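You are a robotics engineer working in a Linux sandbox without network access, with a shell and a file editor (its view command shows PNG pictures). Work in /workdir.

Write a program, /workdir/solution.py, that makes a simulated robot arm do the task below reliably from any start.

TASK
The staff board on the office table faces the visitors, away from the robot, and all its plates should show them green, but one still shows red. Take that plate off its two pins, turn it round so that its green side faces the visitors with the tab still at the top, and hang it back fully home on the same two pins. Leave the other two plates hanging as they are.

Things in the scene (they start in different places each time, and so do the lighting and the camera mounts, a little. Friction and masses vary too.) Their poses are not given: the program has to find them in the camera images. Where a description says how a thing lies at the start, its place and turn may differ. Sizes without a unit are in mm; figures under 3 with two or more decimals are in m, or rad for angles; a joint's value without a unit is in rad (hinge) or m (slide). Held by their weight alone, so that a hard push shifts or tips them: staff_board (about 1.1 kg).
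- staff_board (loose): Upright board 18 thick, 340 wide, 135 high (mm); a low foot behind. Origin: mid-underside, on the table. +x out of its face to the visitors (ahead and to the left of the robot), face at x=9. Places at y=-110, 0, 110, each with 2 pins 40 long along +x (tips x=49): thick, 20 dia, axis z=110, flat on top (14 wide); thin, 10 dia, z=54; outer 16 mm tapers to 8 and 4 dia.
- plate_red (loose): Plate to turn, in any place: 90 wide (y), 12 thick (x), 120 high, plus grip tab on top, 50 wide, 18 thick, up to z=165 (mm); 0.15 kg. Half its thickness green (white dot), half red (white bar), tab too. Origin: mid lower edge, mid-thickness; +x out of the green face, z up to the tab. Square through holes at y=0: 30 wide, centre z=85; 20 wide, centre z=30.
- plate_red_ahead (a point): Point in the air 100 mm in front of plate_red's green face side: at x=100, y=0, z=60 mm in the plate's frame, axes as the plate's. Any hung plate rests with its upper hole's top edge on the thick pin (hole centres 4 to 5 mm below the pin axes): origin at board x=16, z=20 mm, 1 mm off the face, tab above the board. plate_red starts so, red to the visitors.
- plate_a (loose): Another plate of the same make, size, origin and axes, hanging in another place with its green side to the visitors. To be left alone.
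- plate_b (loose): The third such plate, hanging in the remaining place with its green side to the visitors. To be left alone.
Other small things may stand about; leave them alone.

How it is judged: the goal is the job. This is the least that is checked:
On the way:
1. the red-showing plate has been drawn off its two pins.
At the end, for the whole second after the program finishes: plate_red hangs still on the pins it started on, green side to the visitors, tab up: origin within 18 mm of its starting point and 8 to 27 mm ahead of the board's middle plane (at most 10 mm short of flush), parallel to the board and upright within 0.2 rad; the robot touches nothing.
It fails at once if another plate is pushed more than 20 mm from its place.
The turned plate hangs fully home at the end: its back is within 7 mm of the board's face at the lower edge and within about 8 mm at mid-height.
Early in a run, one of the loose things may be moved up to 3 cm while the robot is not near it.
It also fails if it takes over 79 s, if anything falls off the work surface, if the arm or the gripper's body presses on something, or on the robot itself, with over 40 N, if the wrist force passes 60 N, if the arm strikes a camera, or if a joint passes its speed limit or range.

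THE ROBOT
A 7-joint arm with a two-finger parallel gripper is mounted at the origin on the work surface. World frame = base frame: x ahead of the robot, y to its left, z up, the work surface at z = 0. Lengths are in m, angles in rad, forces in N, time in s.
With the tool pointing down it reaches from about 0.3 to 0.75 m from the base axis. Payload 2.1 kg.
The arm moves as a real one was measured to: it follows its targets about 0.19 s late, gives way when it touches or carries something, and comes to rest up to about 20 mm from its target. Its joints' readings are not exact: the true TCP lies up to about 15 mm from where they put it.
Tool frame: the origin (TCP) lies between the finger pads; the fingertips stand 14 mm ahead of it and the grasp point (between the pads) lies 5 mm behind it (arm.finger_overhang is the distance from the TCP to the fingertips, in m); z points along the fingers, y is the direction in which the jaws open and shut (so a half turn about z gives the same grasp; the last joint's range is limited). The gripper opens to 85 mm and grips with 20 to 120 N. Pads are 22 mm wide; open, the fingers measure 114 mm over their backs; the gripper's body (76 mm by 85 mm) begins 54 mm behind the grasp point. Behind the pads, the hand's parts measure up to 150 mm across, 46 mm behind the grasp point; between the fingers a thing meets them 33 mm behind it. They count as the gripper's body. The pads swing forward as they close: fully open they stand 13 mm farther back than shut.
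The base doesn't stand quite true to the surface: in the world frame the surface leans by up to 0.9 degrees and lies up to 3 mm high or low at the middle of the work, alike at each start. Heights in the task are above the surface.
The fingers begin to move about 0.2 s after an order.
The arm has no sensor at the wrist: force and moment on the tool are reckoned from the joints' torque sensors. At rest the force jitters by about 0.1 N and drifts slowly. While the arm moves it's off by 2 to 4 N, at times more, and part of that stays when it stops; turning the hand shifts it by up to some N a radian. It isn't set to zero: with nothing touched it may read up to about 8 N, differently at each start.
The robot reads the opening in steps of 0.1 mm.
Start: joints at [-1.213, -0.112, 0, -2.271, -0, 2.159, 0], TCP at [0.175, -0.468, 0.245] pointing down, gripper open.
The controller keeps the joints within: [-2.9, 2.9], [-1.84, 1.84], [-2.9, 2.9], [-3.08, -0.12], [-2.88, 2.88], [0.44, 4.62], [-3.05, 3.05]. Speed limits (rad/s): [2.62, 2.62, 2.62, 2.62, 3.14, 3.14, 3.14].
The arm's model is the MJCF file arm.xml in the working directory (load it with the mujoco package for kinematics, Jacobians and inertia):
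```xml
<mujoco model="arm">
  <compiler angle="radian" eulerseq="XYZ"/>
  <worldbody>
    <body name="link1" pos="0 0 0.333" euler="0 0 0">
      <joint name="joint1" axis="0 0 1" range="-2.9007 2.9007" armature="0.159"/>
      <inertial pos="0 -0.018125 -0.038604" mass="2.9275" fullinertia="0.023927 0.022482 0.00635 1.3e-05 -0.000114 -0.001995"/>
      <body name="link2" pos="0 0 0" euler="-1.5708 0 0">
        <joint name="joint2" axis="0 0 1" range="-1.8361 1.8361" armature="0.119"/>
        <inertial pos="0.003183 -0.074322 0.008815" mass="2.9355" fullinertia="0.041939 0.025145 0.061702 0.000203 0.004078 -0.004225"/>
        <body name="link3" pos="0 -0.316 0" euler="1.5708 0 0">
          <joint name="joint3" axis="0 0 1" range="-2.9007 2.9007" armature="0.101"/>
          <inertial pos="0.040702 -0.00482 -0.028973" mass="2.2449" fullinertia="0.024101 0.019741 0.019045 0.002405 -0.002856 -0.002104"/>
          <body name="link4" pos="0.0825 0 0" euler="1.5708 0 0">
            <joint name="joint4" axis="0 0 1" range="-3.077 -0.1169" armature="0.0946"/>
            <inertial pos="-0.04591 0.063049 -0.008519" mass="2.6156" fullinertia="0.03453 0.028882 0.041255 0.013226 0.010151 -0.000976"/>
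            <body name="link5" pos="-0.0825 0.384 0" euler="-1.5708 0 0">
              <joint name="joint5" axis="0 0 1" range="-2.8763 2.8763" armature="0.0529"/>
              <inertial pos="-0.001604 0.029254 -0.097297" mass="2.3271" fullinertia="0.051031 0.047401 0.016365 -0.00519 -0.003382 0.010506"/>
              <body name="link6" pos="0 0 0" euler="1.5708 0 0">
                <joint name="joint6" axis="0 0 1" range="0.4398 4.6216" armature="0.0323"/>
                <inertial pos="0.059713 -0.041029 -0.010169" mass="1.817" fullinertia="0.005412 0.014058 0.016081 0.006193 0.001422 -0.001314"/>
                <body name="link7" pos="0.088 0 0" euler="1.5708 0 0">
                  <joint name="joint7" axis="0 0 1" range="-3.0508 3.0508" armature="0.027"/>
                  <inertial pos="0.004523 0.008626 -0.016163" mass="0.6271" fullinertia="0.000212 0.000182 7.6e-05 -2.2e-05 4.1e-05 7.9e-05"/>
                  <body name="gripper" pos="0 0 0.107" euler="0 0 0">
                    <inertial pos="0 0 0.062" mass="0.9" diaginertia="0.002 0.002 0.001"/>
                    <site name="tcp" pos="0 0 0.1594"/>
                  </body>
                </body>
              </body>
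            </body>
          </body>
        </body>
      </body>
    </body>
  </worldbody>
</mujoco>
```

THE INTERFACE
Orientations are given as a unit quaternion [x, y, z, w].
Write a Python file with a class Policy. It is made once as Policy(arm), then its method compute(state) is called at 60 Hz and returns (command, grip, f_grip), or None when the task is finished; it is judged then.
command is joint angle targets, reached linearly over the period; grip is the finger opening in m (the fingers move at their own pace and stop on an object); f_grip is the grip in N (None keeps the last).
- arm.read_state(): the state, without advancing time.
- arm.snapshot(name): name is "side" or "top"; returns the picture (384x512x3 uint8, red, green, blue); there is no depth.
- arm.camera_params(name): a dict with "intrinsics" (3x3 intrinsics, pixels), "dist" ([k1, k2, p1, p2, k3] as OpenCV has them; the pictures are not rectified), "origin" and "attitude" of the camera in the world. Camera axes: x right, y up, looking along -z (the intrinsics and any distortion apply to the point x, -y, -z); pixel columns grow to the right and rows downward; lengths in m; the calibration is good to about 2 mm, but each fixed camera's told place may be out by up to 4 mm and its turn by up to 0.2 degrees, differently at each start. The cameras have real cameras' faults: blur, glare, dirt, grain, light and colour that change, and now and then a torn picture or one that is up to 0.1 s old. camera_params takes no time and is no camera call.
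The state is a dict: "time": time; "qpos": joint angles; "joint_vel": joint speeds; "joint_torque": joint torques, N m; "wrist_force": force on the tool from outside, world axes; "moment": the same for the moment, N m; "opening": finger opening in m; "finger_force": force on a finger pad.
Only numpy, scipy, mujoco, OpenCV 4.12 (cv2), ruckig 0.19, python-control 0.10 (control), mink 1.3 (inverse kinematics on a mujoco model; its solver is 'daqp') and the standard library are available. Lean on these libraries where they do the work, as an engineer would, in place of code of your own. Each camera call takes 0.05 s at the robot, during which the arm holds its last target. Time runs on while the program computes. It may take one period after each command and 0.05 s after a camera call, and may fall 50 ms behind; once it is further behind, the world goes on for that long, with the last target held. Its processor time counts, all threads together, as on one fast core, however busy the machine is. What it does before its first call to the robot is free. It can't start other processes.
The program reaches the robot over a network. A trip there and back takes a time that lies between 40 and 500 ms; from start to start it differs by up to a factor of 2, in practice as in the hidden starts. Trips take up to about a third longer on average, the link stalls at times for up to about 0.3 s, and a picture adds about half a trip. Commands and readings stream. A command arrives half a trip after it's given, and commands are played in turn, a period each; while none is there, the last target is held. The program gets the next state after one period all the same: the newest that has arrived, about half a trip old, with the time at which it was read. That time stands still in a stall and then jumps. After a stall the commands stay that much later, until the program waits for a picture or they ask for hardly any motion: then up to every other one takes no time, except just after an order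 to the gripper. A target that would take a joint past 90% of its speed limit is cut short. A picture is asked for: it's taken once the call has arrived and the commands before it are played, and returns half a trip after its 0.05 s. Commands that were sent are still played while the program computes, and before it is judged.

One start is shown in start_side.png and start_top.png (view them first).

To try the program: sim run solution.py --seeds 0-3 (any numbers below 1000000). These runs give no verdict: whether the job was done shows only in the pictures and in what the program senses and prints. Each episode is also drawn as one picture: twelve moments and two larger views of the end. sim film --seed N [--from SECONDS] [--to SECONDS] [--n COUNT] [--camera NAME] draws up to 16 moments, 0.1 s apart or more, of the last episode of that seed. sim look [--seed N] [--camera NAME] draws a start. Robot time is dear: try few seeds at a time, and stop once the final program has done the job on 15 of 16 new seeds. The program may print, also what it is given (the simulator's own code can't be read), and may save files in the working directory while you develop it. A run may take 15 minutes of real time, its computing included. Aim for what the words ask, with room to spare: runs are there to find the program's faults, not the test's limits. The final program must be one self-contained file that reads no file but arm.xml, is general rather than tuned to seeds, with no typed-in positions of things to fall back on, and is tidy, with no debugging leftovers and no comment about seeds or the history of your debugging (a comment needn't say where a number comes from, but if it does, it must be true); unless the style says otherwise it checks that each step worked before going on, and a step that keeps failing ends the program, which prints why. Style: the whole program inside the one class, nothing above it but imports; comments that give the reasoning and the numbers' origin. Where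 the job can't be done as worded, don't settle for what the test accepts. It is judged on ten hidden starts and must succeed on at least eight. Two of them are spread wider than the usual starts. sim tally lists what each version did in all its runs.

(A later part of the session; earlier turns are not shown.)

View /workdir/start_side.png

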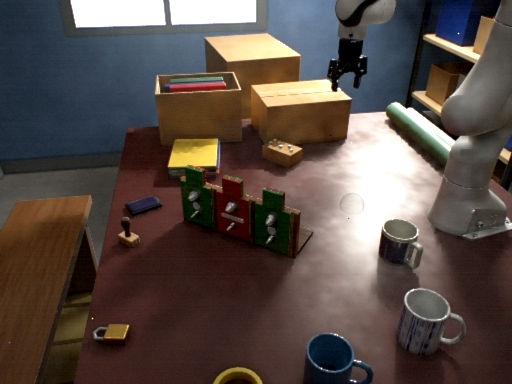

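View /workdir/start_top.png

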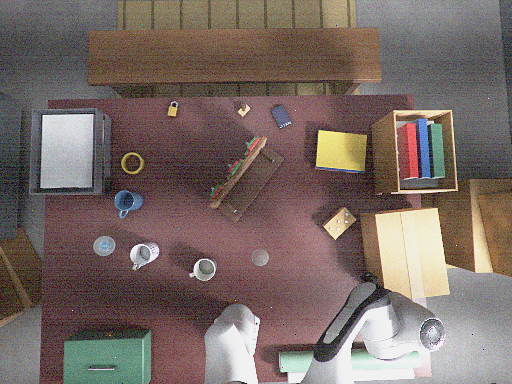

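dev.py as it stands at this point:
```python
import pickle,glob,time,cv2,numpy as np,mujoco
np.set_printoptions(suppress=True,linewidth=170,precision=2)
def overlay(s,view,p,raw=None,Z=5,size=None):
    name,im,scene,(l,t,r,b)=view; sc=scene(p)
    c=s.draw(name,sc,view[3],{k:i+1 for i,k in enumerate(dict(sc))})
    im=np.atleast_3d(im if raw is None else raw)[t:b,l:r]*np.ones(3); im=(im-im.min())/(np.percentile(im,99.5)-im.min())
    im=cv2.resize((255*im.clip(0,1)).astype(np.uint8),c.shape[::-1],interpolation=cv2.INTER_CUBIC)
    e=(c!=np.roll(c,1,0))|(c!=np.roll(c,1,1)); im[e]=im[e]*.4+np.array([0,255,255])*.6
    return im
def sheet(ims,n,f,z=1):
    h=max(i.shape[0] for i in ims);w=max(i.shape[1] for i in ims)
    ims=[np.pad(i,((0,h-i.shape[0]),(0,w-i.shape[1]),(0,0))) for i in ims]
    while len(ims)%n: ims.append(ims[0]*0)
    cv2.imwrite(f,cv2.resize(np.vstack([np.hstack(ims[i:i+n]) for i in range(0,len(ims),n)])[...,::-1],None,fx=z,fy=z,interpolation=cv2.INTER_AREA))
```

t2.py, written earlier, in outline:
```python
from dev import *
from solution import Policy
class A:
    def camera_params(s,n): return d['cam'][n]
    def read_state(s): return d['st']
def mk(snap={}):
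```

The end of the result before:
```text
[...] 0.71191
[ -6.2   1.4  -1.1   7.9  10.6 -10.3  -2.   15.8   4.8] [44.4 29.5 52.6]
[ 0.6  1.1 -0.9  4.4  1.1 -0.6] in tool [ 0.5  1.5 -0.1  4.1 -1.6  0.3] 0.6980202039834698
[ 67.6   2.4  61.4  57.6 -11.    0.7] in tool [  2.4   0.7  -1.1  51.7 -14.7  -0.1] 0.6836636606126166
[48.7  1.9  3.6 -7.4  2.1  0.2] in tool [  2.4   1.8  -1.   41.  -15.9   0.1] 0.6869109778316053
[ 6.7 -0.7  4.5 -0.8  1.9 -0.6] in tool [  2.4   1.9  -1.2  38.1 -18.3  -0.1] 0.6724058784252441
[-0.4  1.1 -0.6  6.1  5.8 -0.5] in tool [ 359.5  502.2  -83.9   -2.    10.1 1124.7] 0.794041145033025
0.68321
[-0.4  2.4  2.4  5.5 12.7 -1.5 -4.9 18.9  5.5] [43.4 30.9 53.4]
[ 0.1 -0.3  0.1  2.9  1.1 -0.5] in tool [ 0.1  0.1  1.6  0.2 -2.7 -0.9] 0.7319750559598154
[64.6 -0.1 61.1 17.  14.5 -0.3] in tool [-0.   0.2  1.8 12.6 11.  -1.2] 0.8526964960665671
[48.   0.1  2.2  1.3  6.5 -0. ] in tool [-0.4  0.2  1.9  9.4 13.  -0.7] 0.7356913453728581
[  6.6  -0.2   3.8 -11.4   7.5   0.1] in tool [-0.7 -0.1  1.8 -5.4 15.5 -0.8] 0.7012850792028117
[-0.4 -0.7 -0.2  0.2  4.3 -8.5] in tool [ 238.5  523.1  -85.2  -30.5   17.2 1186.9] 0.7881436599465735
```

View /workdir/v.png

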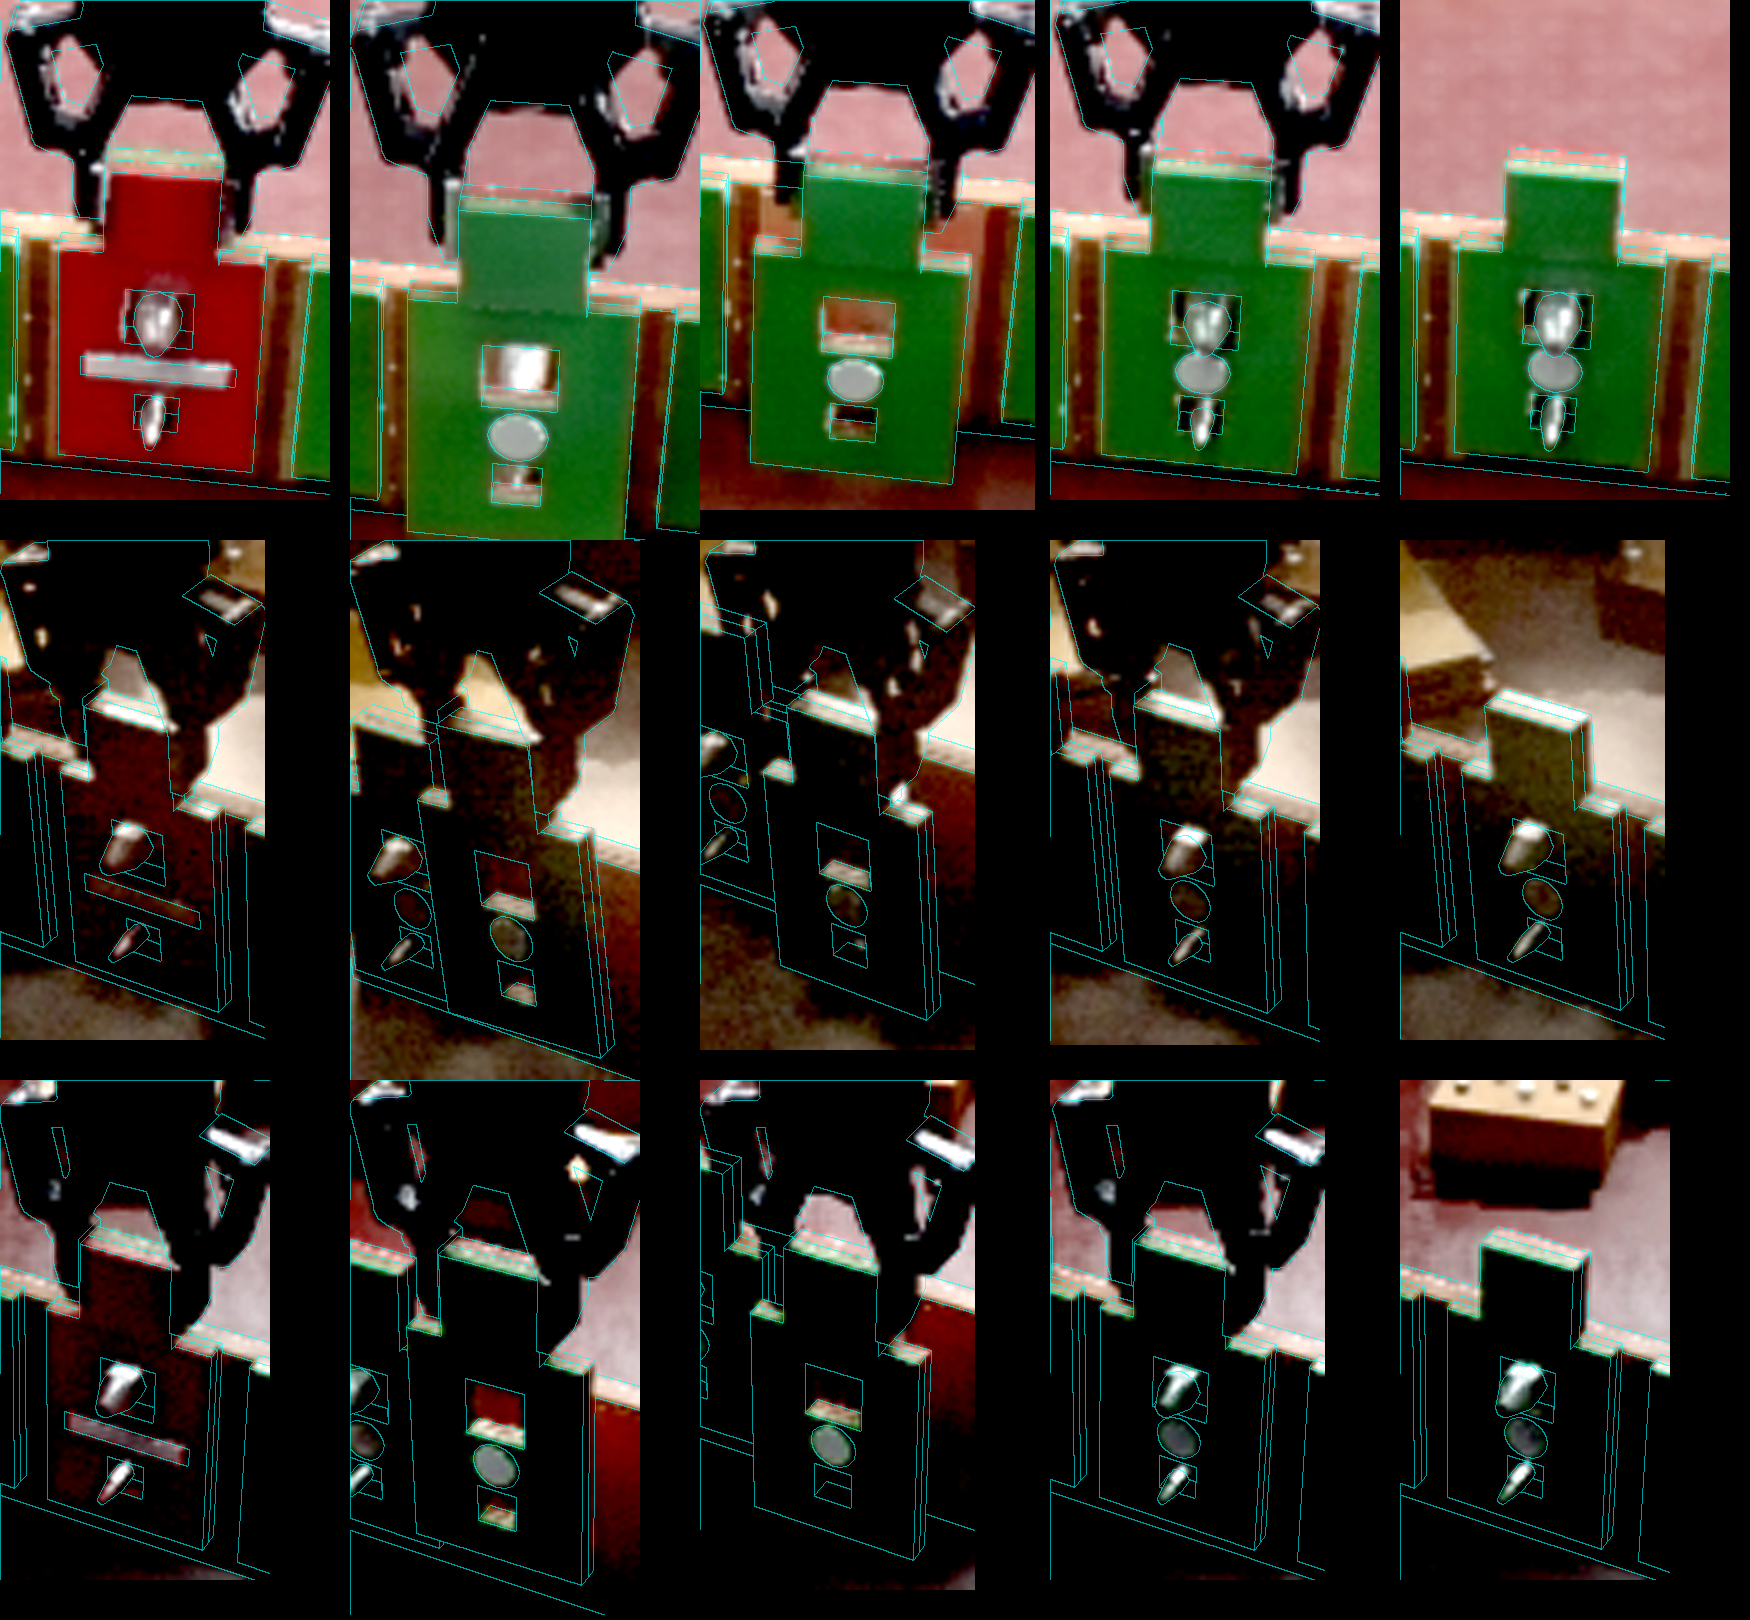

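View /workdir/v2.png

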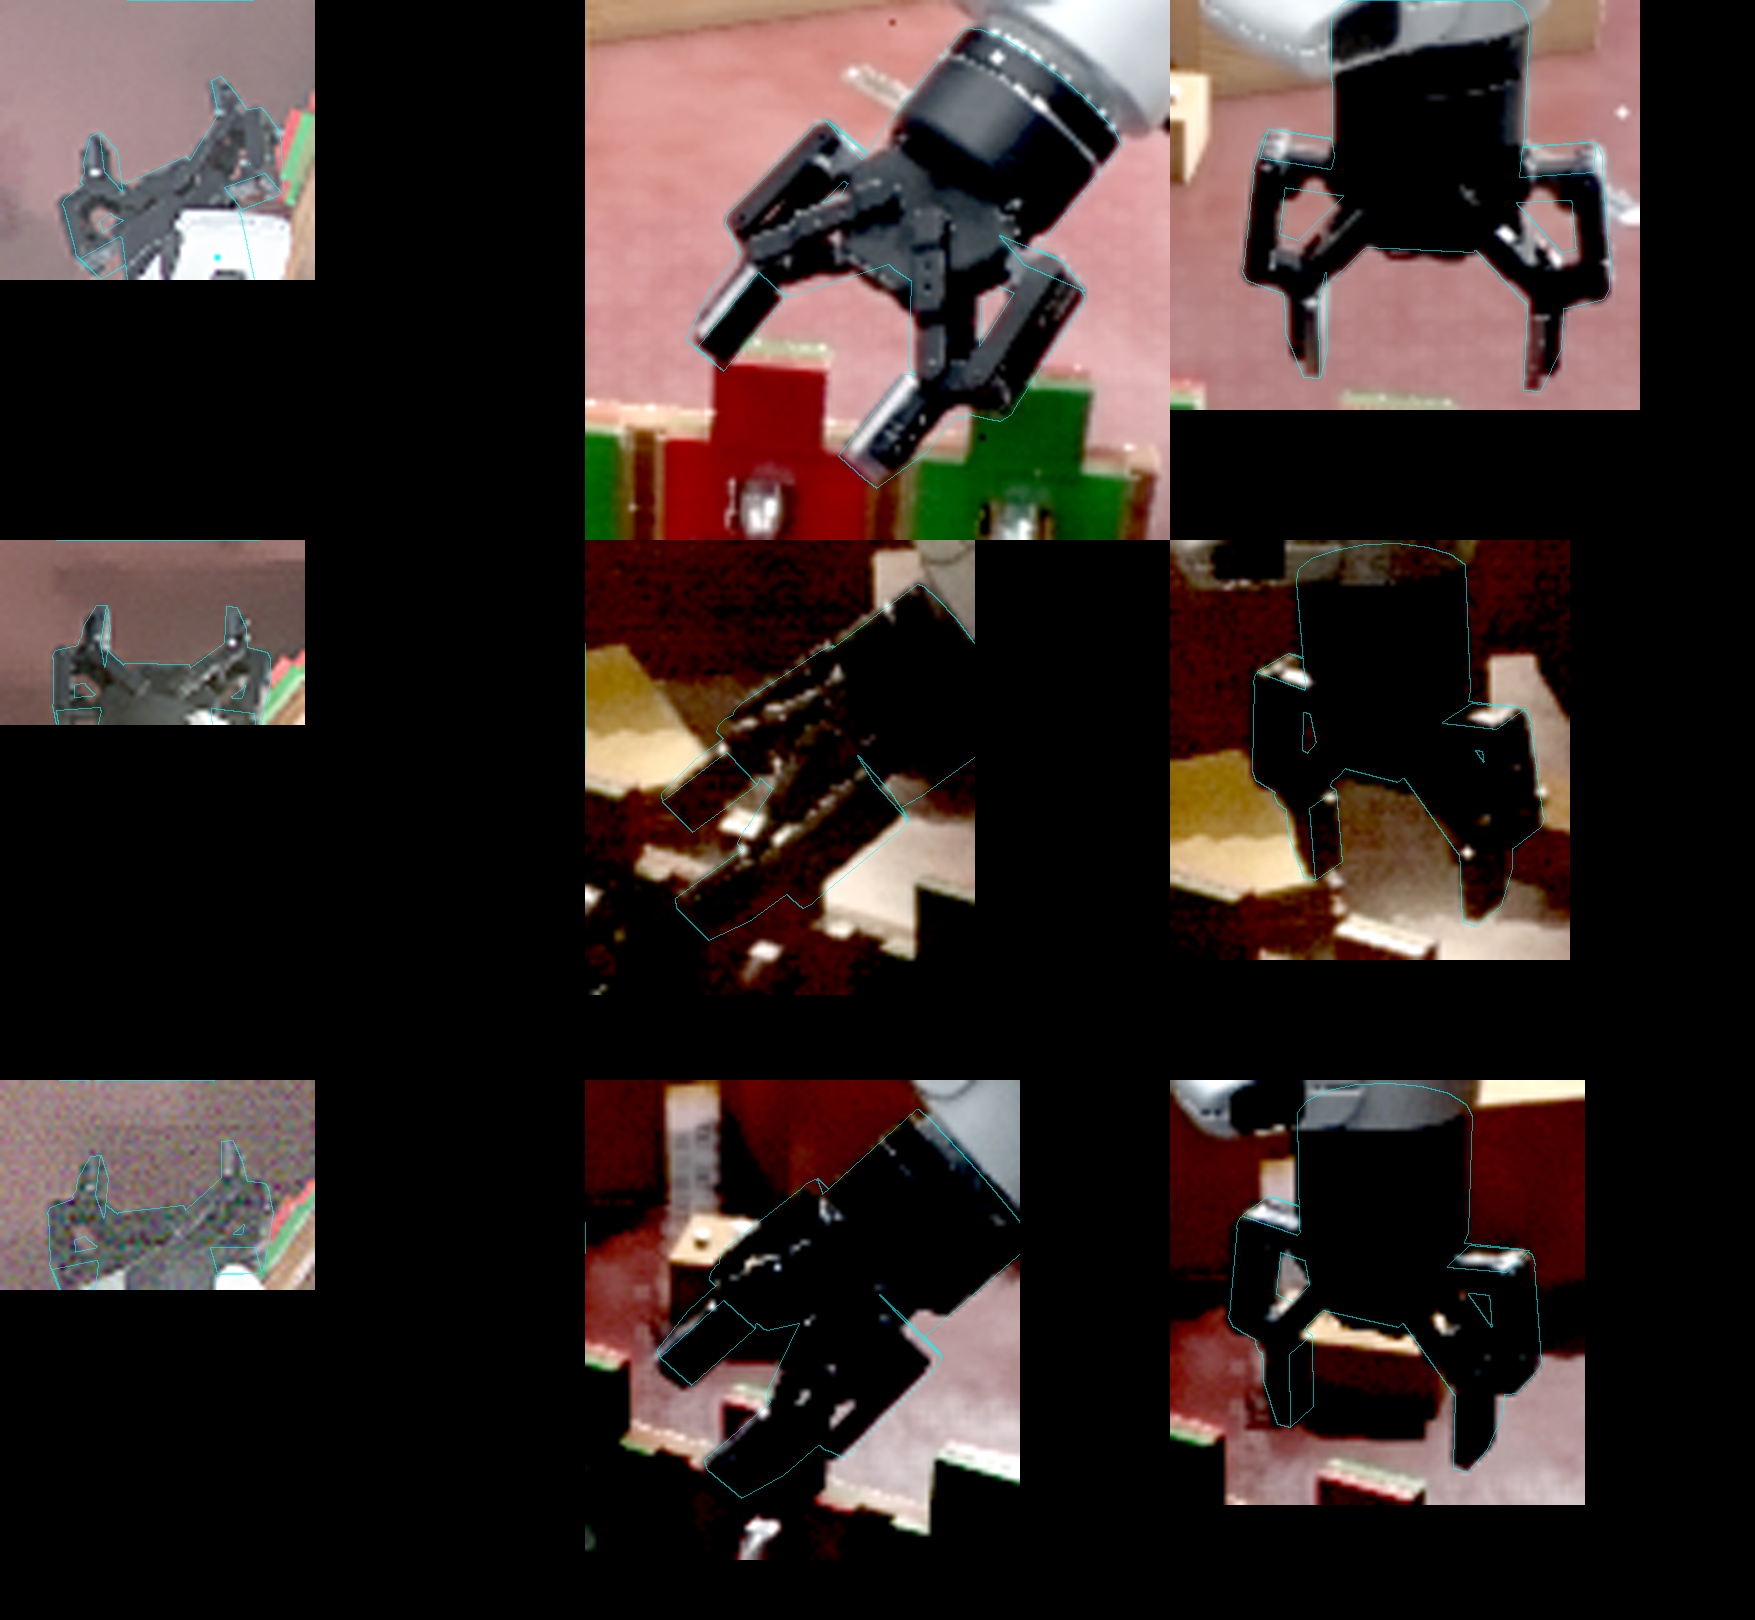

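```bash
cd /workdir; cat > t4.py <<'E'
from dev import *
from t2 import mk,Policy
import sys
np.set_printoptions(precision=2)
ims=[]
for k in sys.argv[1:]:
    d=pickle.load(open('d/r_%s.pkl'%k,'rb'));print(k)
    for c in d['calls'][1:4]:
        s=mk(c[1]);v=s.hand_view(*c[2]);v3=(v[0],v[1],lambda p:v[2](np.r_[p,np.zeros(6)]),v[3]);A=s.image_slopes(v[0],s.tool()[:3,3])
        sh=s.search(v3,np.zeros(3),8,True);st=np.linalg.pinv(A)@sh;p,m=s.fit([v3],st,st,[.004]*3,[.001]*3,10)
        print(v[0],sh,A@p,np.array(m),s.state['qpos'],(A/1e3).ravel())
    if k==sys.argv[1]:
      c=d['calls'][1];s=mk(c[1])
      for im in(d['calls'][0][2][0],c[2][1]):
        v=s.board_view('top',im,lambda p:s.board,0,'red');w=np.add(v[3],(-45,0,10,0))
        ims+=[overlay(s,(*v[:3],w),0),overlay(s,(*v[:2],lambda p:[('a',np.eye(3))],w),0)]
sheet(ims,2,'v.png',1.3)
E
python t4.py 0.69618 0.71191 0.68321
```

View /workdir/v.png

```text
0.69618
top [1 2] [0.75 1.88] [0.49] [ 1.84 -0.23 -1.28 -2.8   0.44  3.72 -0.47] [ 0.   -0.29 -0.09 -0.29  0.01 -0.01]
side [1 5] [2.26 3.81] [0.53] [ 1.84 -0.23 -1.28 -2.8   0.44  3.72 -0.47] [-0.51  0.14  0.03  0.06  0.3  -0.42]
side [4 6] [4.27 4.85] [0.6] [ 0.29 -0.11  0.   -2.35  0.02  2.24 -0.95] [-0.46  0.13  0.02  0.05  0.26 -0.4 ]
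0.71191
top [0 3] [0.49 3.09] [0.44] [-0.89  0.65  1.18 -2.25  0.79  3.82 -1.09] [ 0.01 -0.28 -0.03 -0.28 -0.   -0.07]
side [5 5] [5.  4.2] [0.27] [-0.89  0.65  1.18 -2.25  0.79  3.82 -1.09] [-0.45  0.03 -0.04  0.04  0.23 -0.38]
side [3 5] [2.94 3.34] [0.5] [-0.12  0.32  0.02 -1.78  0.01  2.1  -0.99] [-0.42  0.05 -0.02  0.04  0.21 -0.36]
0.68321
top [-1  1] [-1.    0.86] [0.47] [ 1.36  0.08 -1.19 -2.23  2.83  3.18 -2.74] [-0.   -0.29 -0.05 -0.29  0.   -0.03]
side [3 1] [2.78 1.06] [0.3] [ 1.36  0.08 -1.19 -2.23  2.83  3.18 -2.74] [-0.45  0.06  0.    0.03  0.24 -0.39]
side [1 5] [1.07 3.45] [0.51] [-0.03  0.01  0.01 -2.19  0.01  2.2  -0.97] [-0.42  0.07  0.01  0.03  0.21 -0.37]
```

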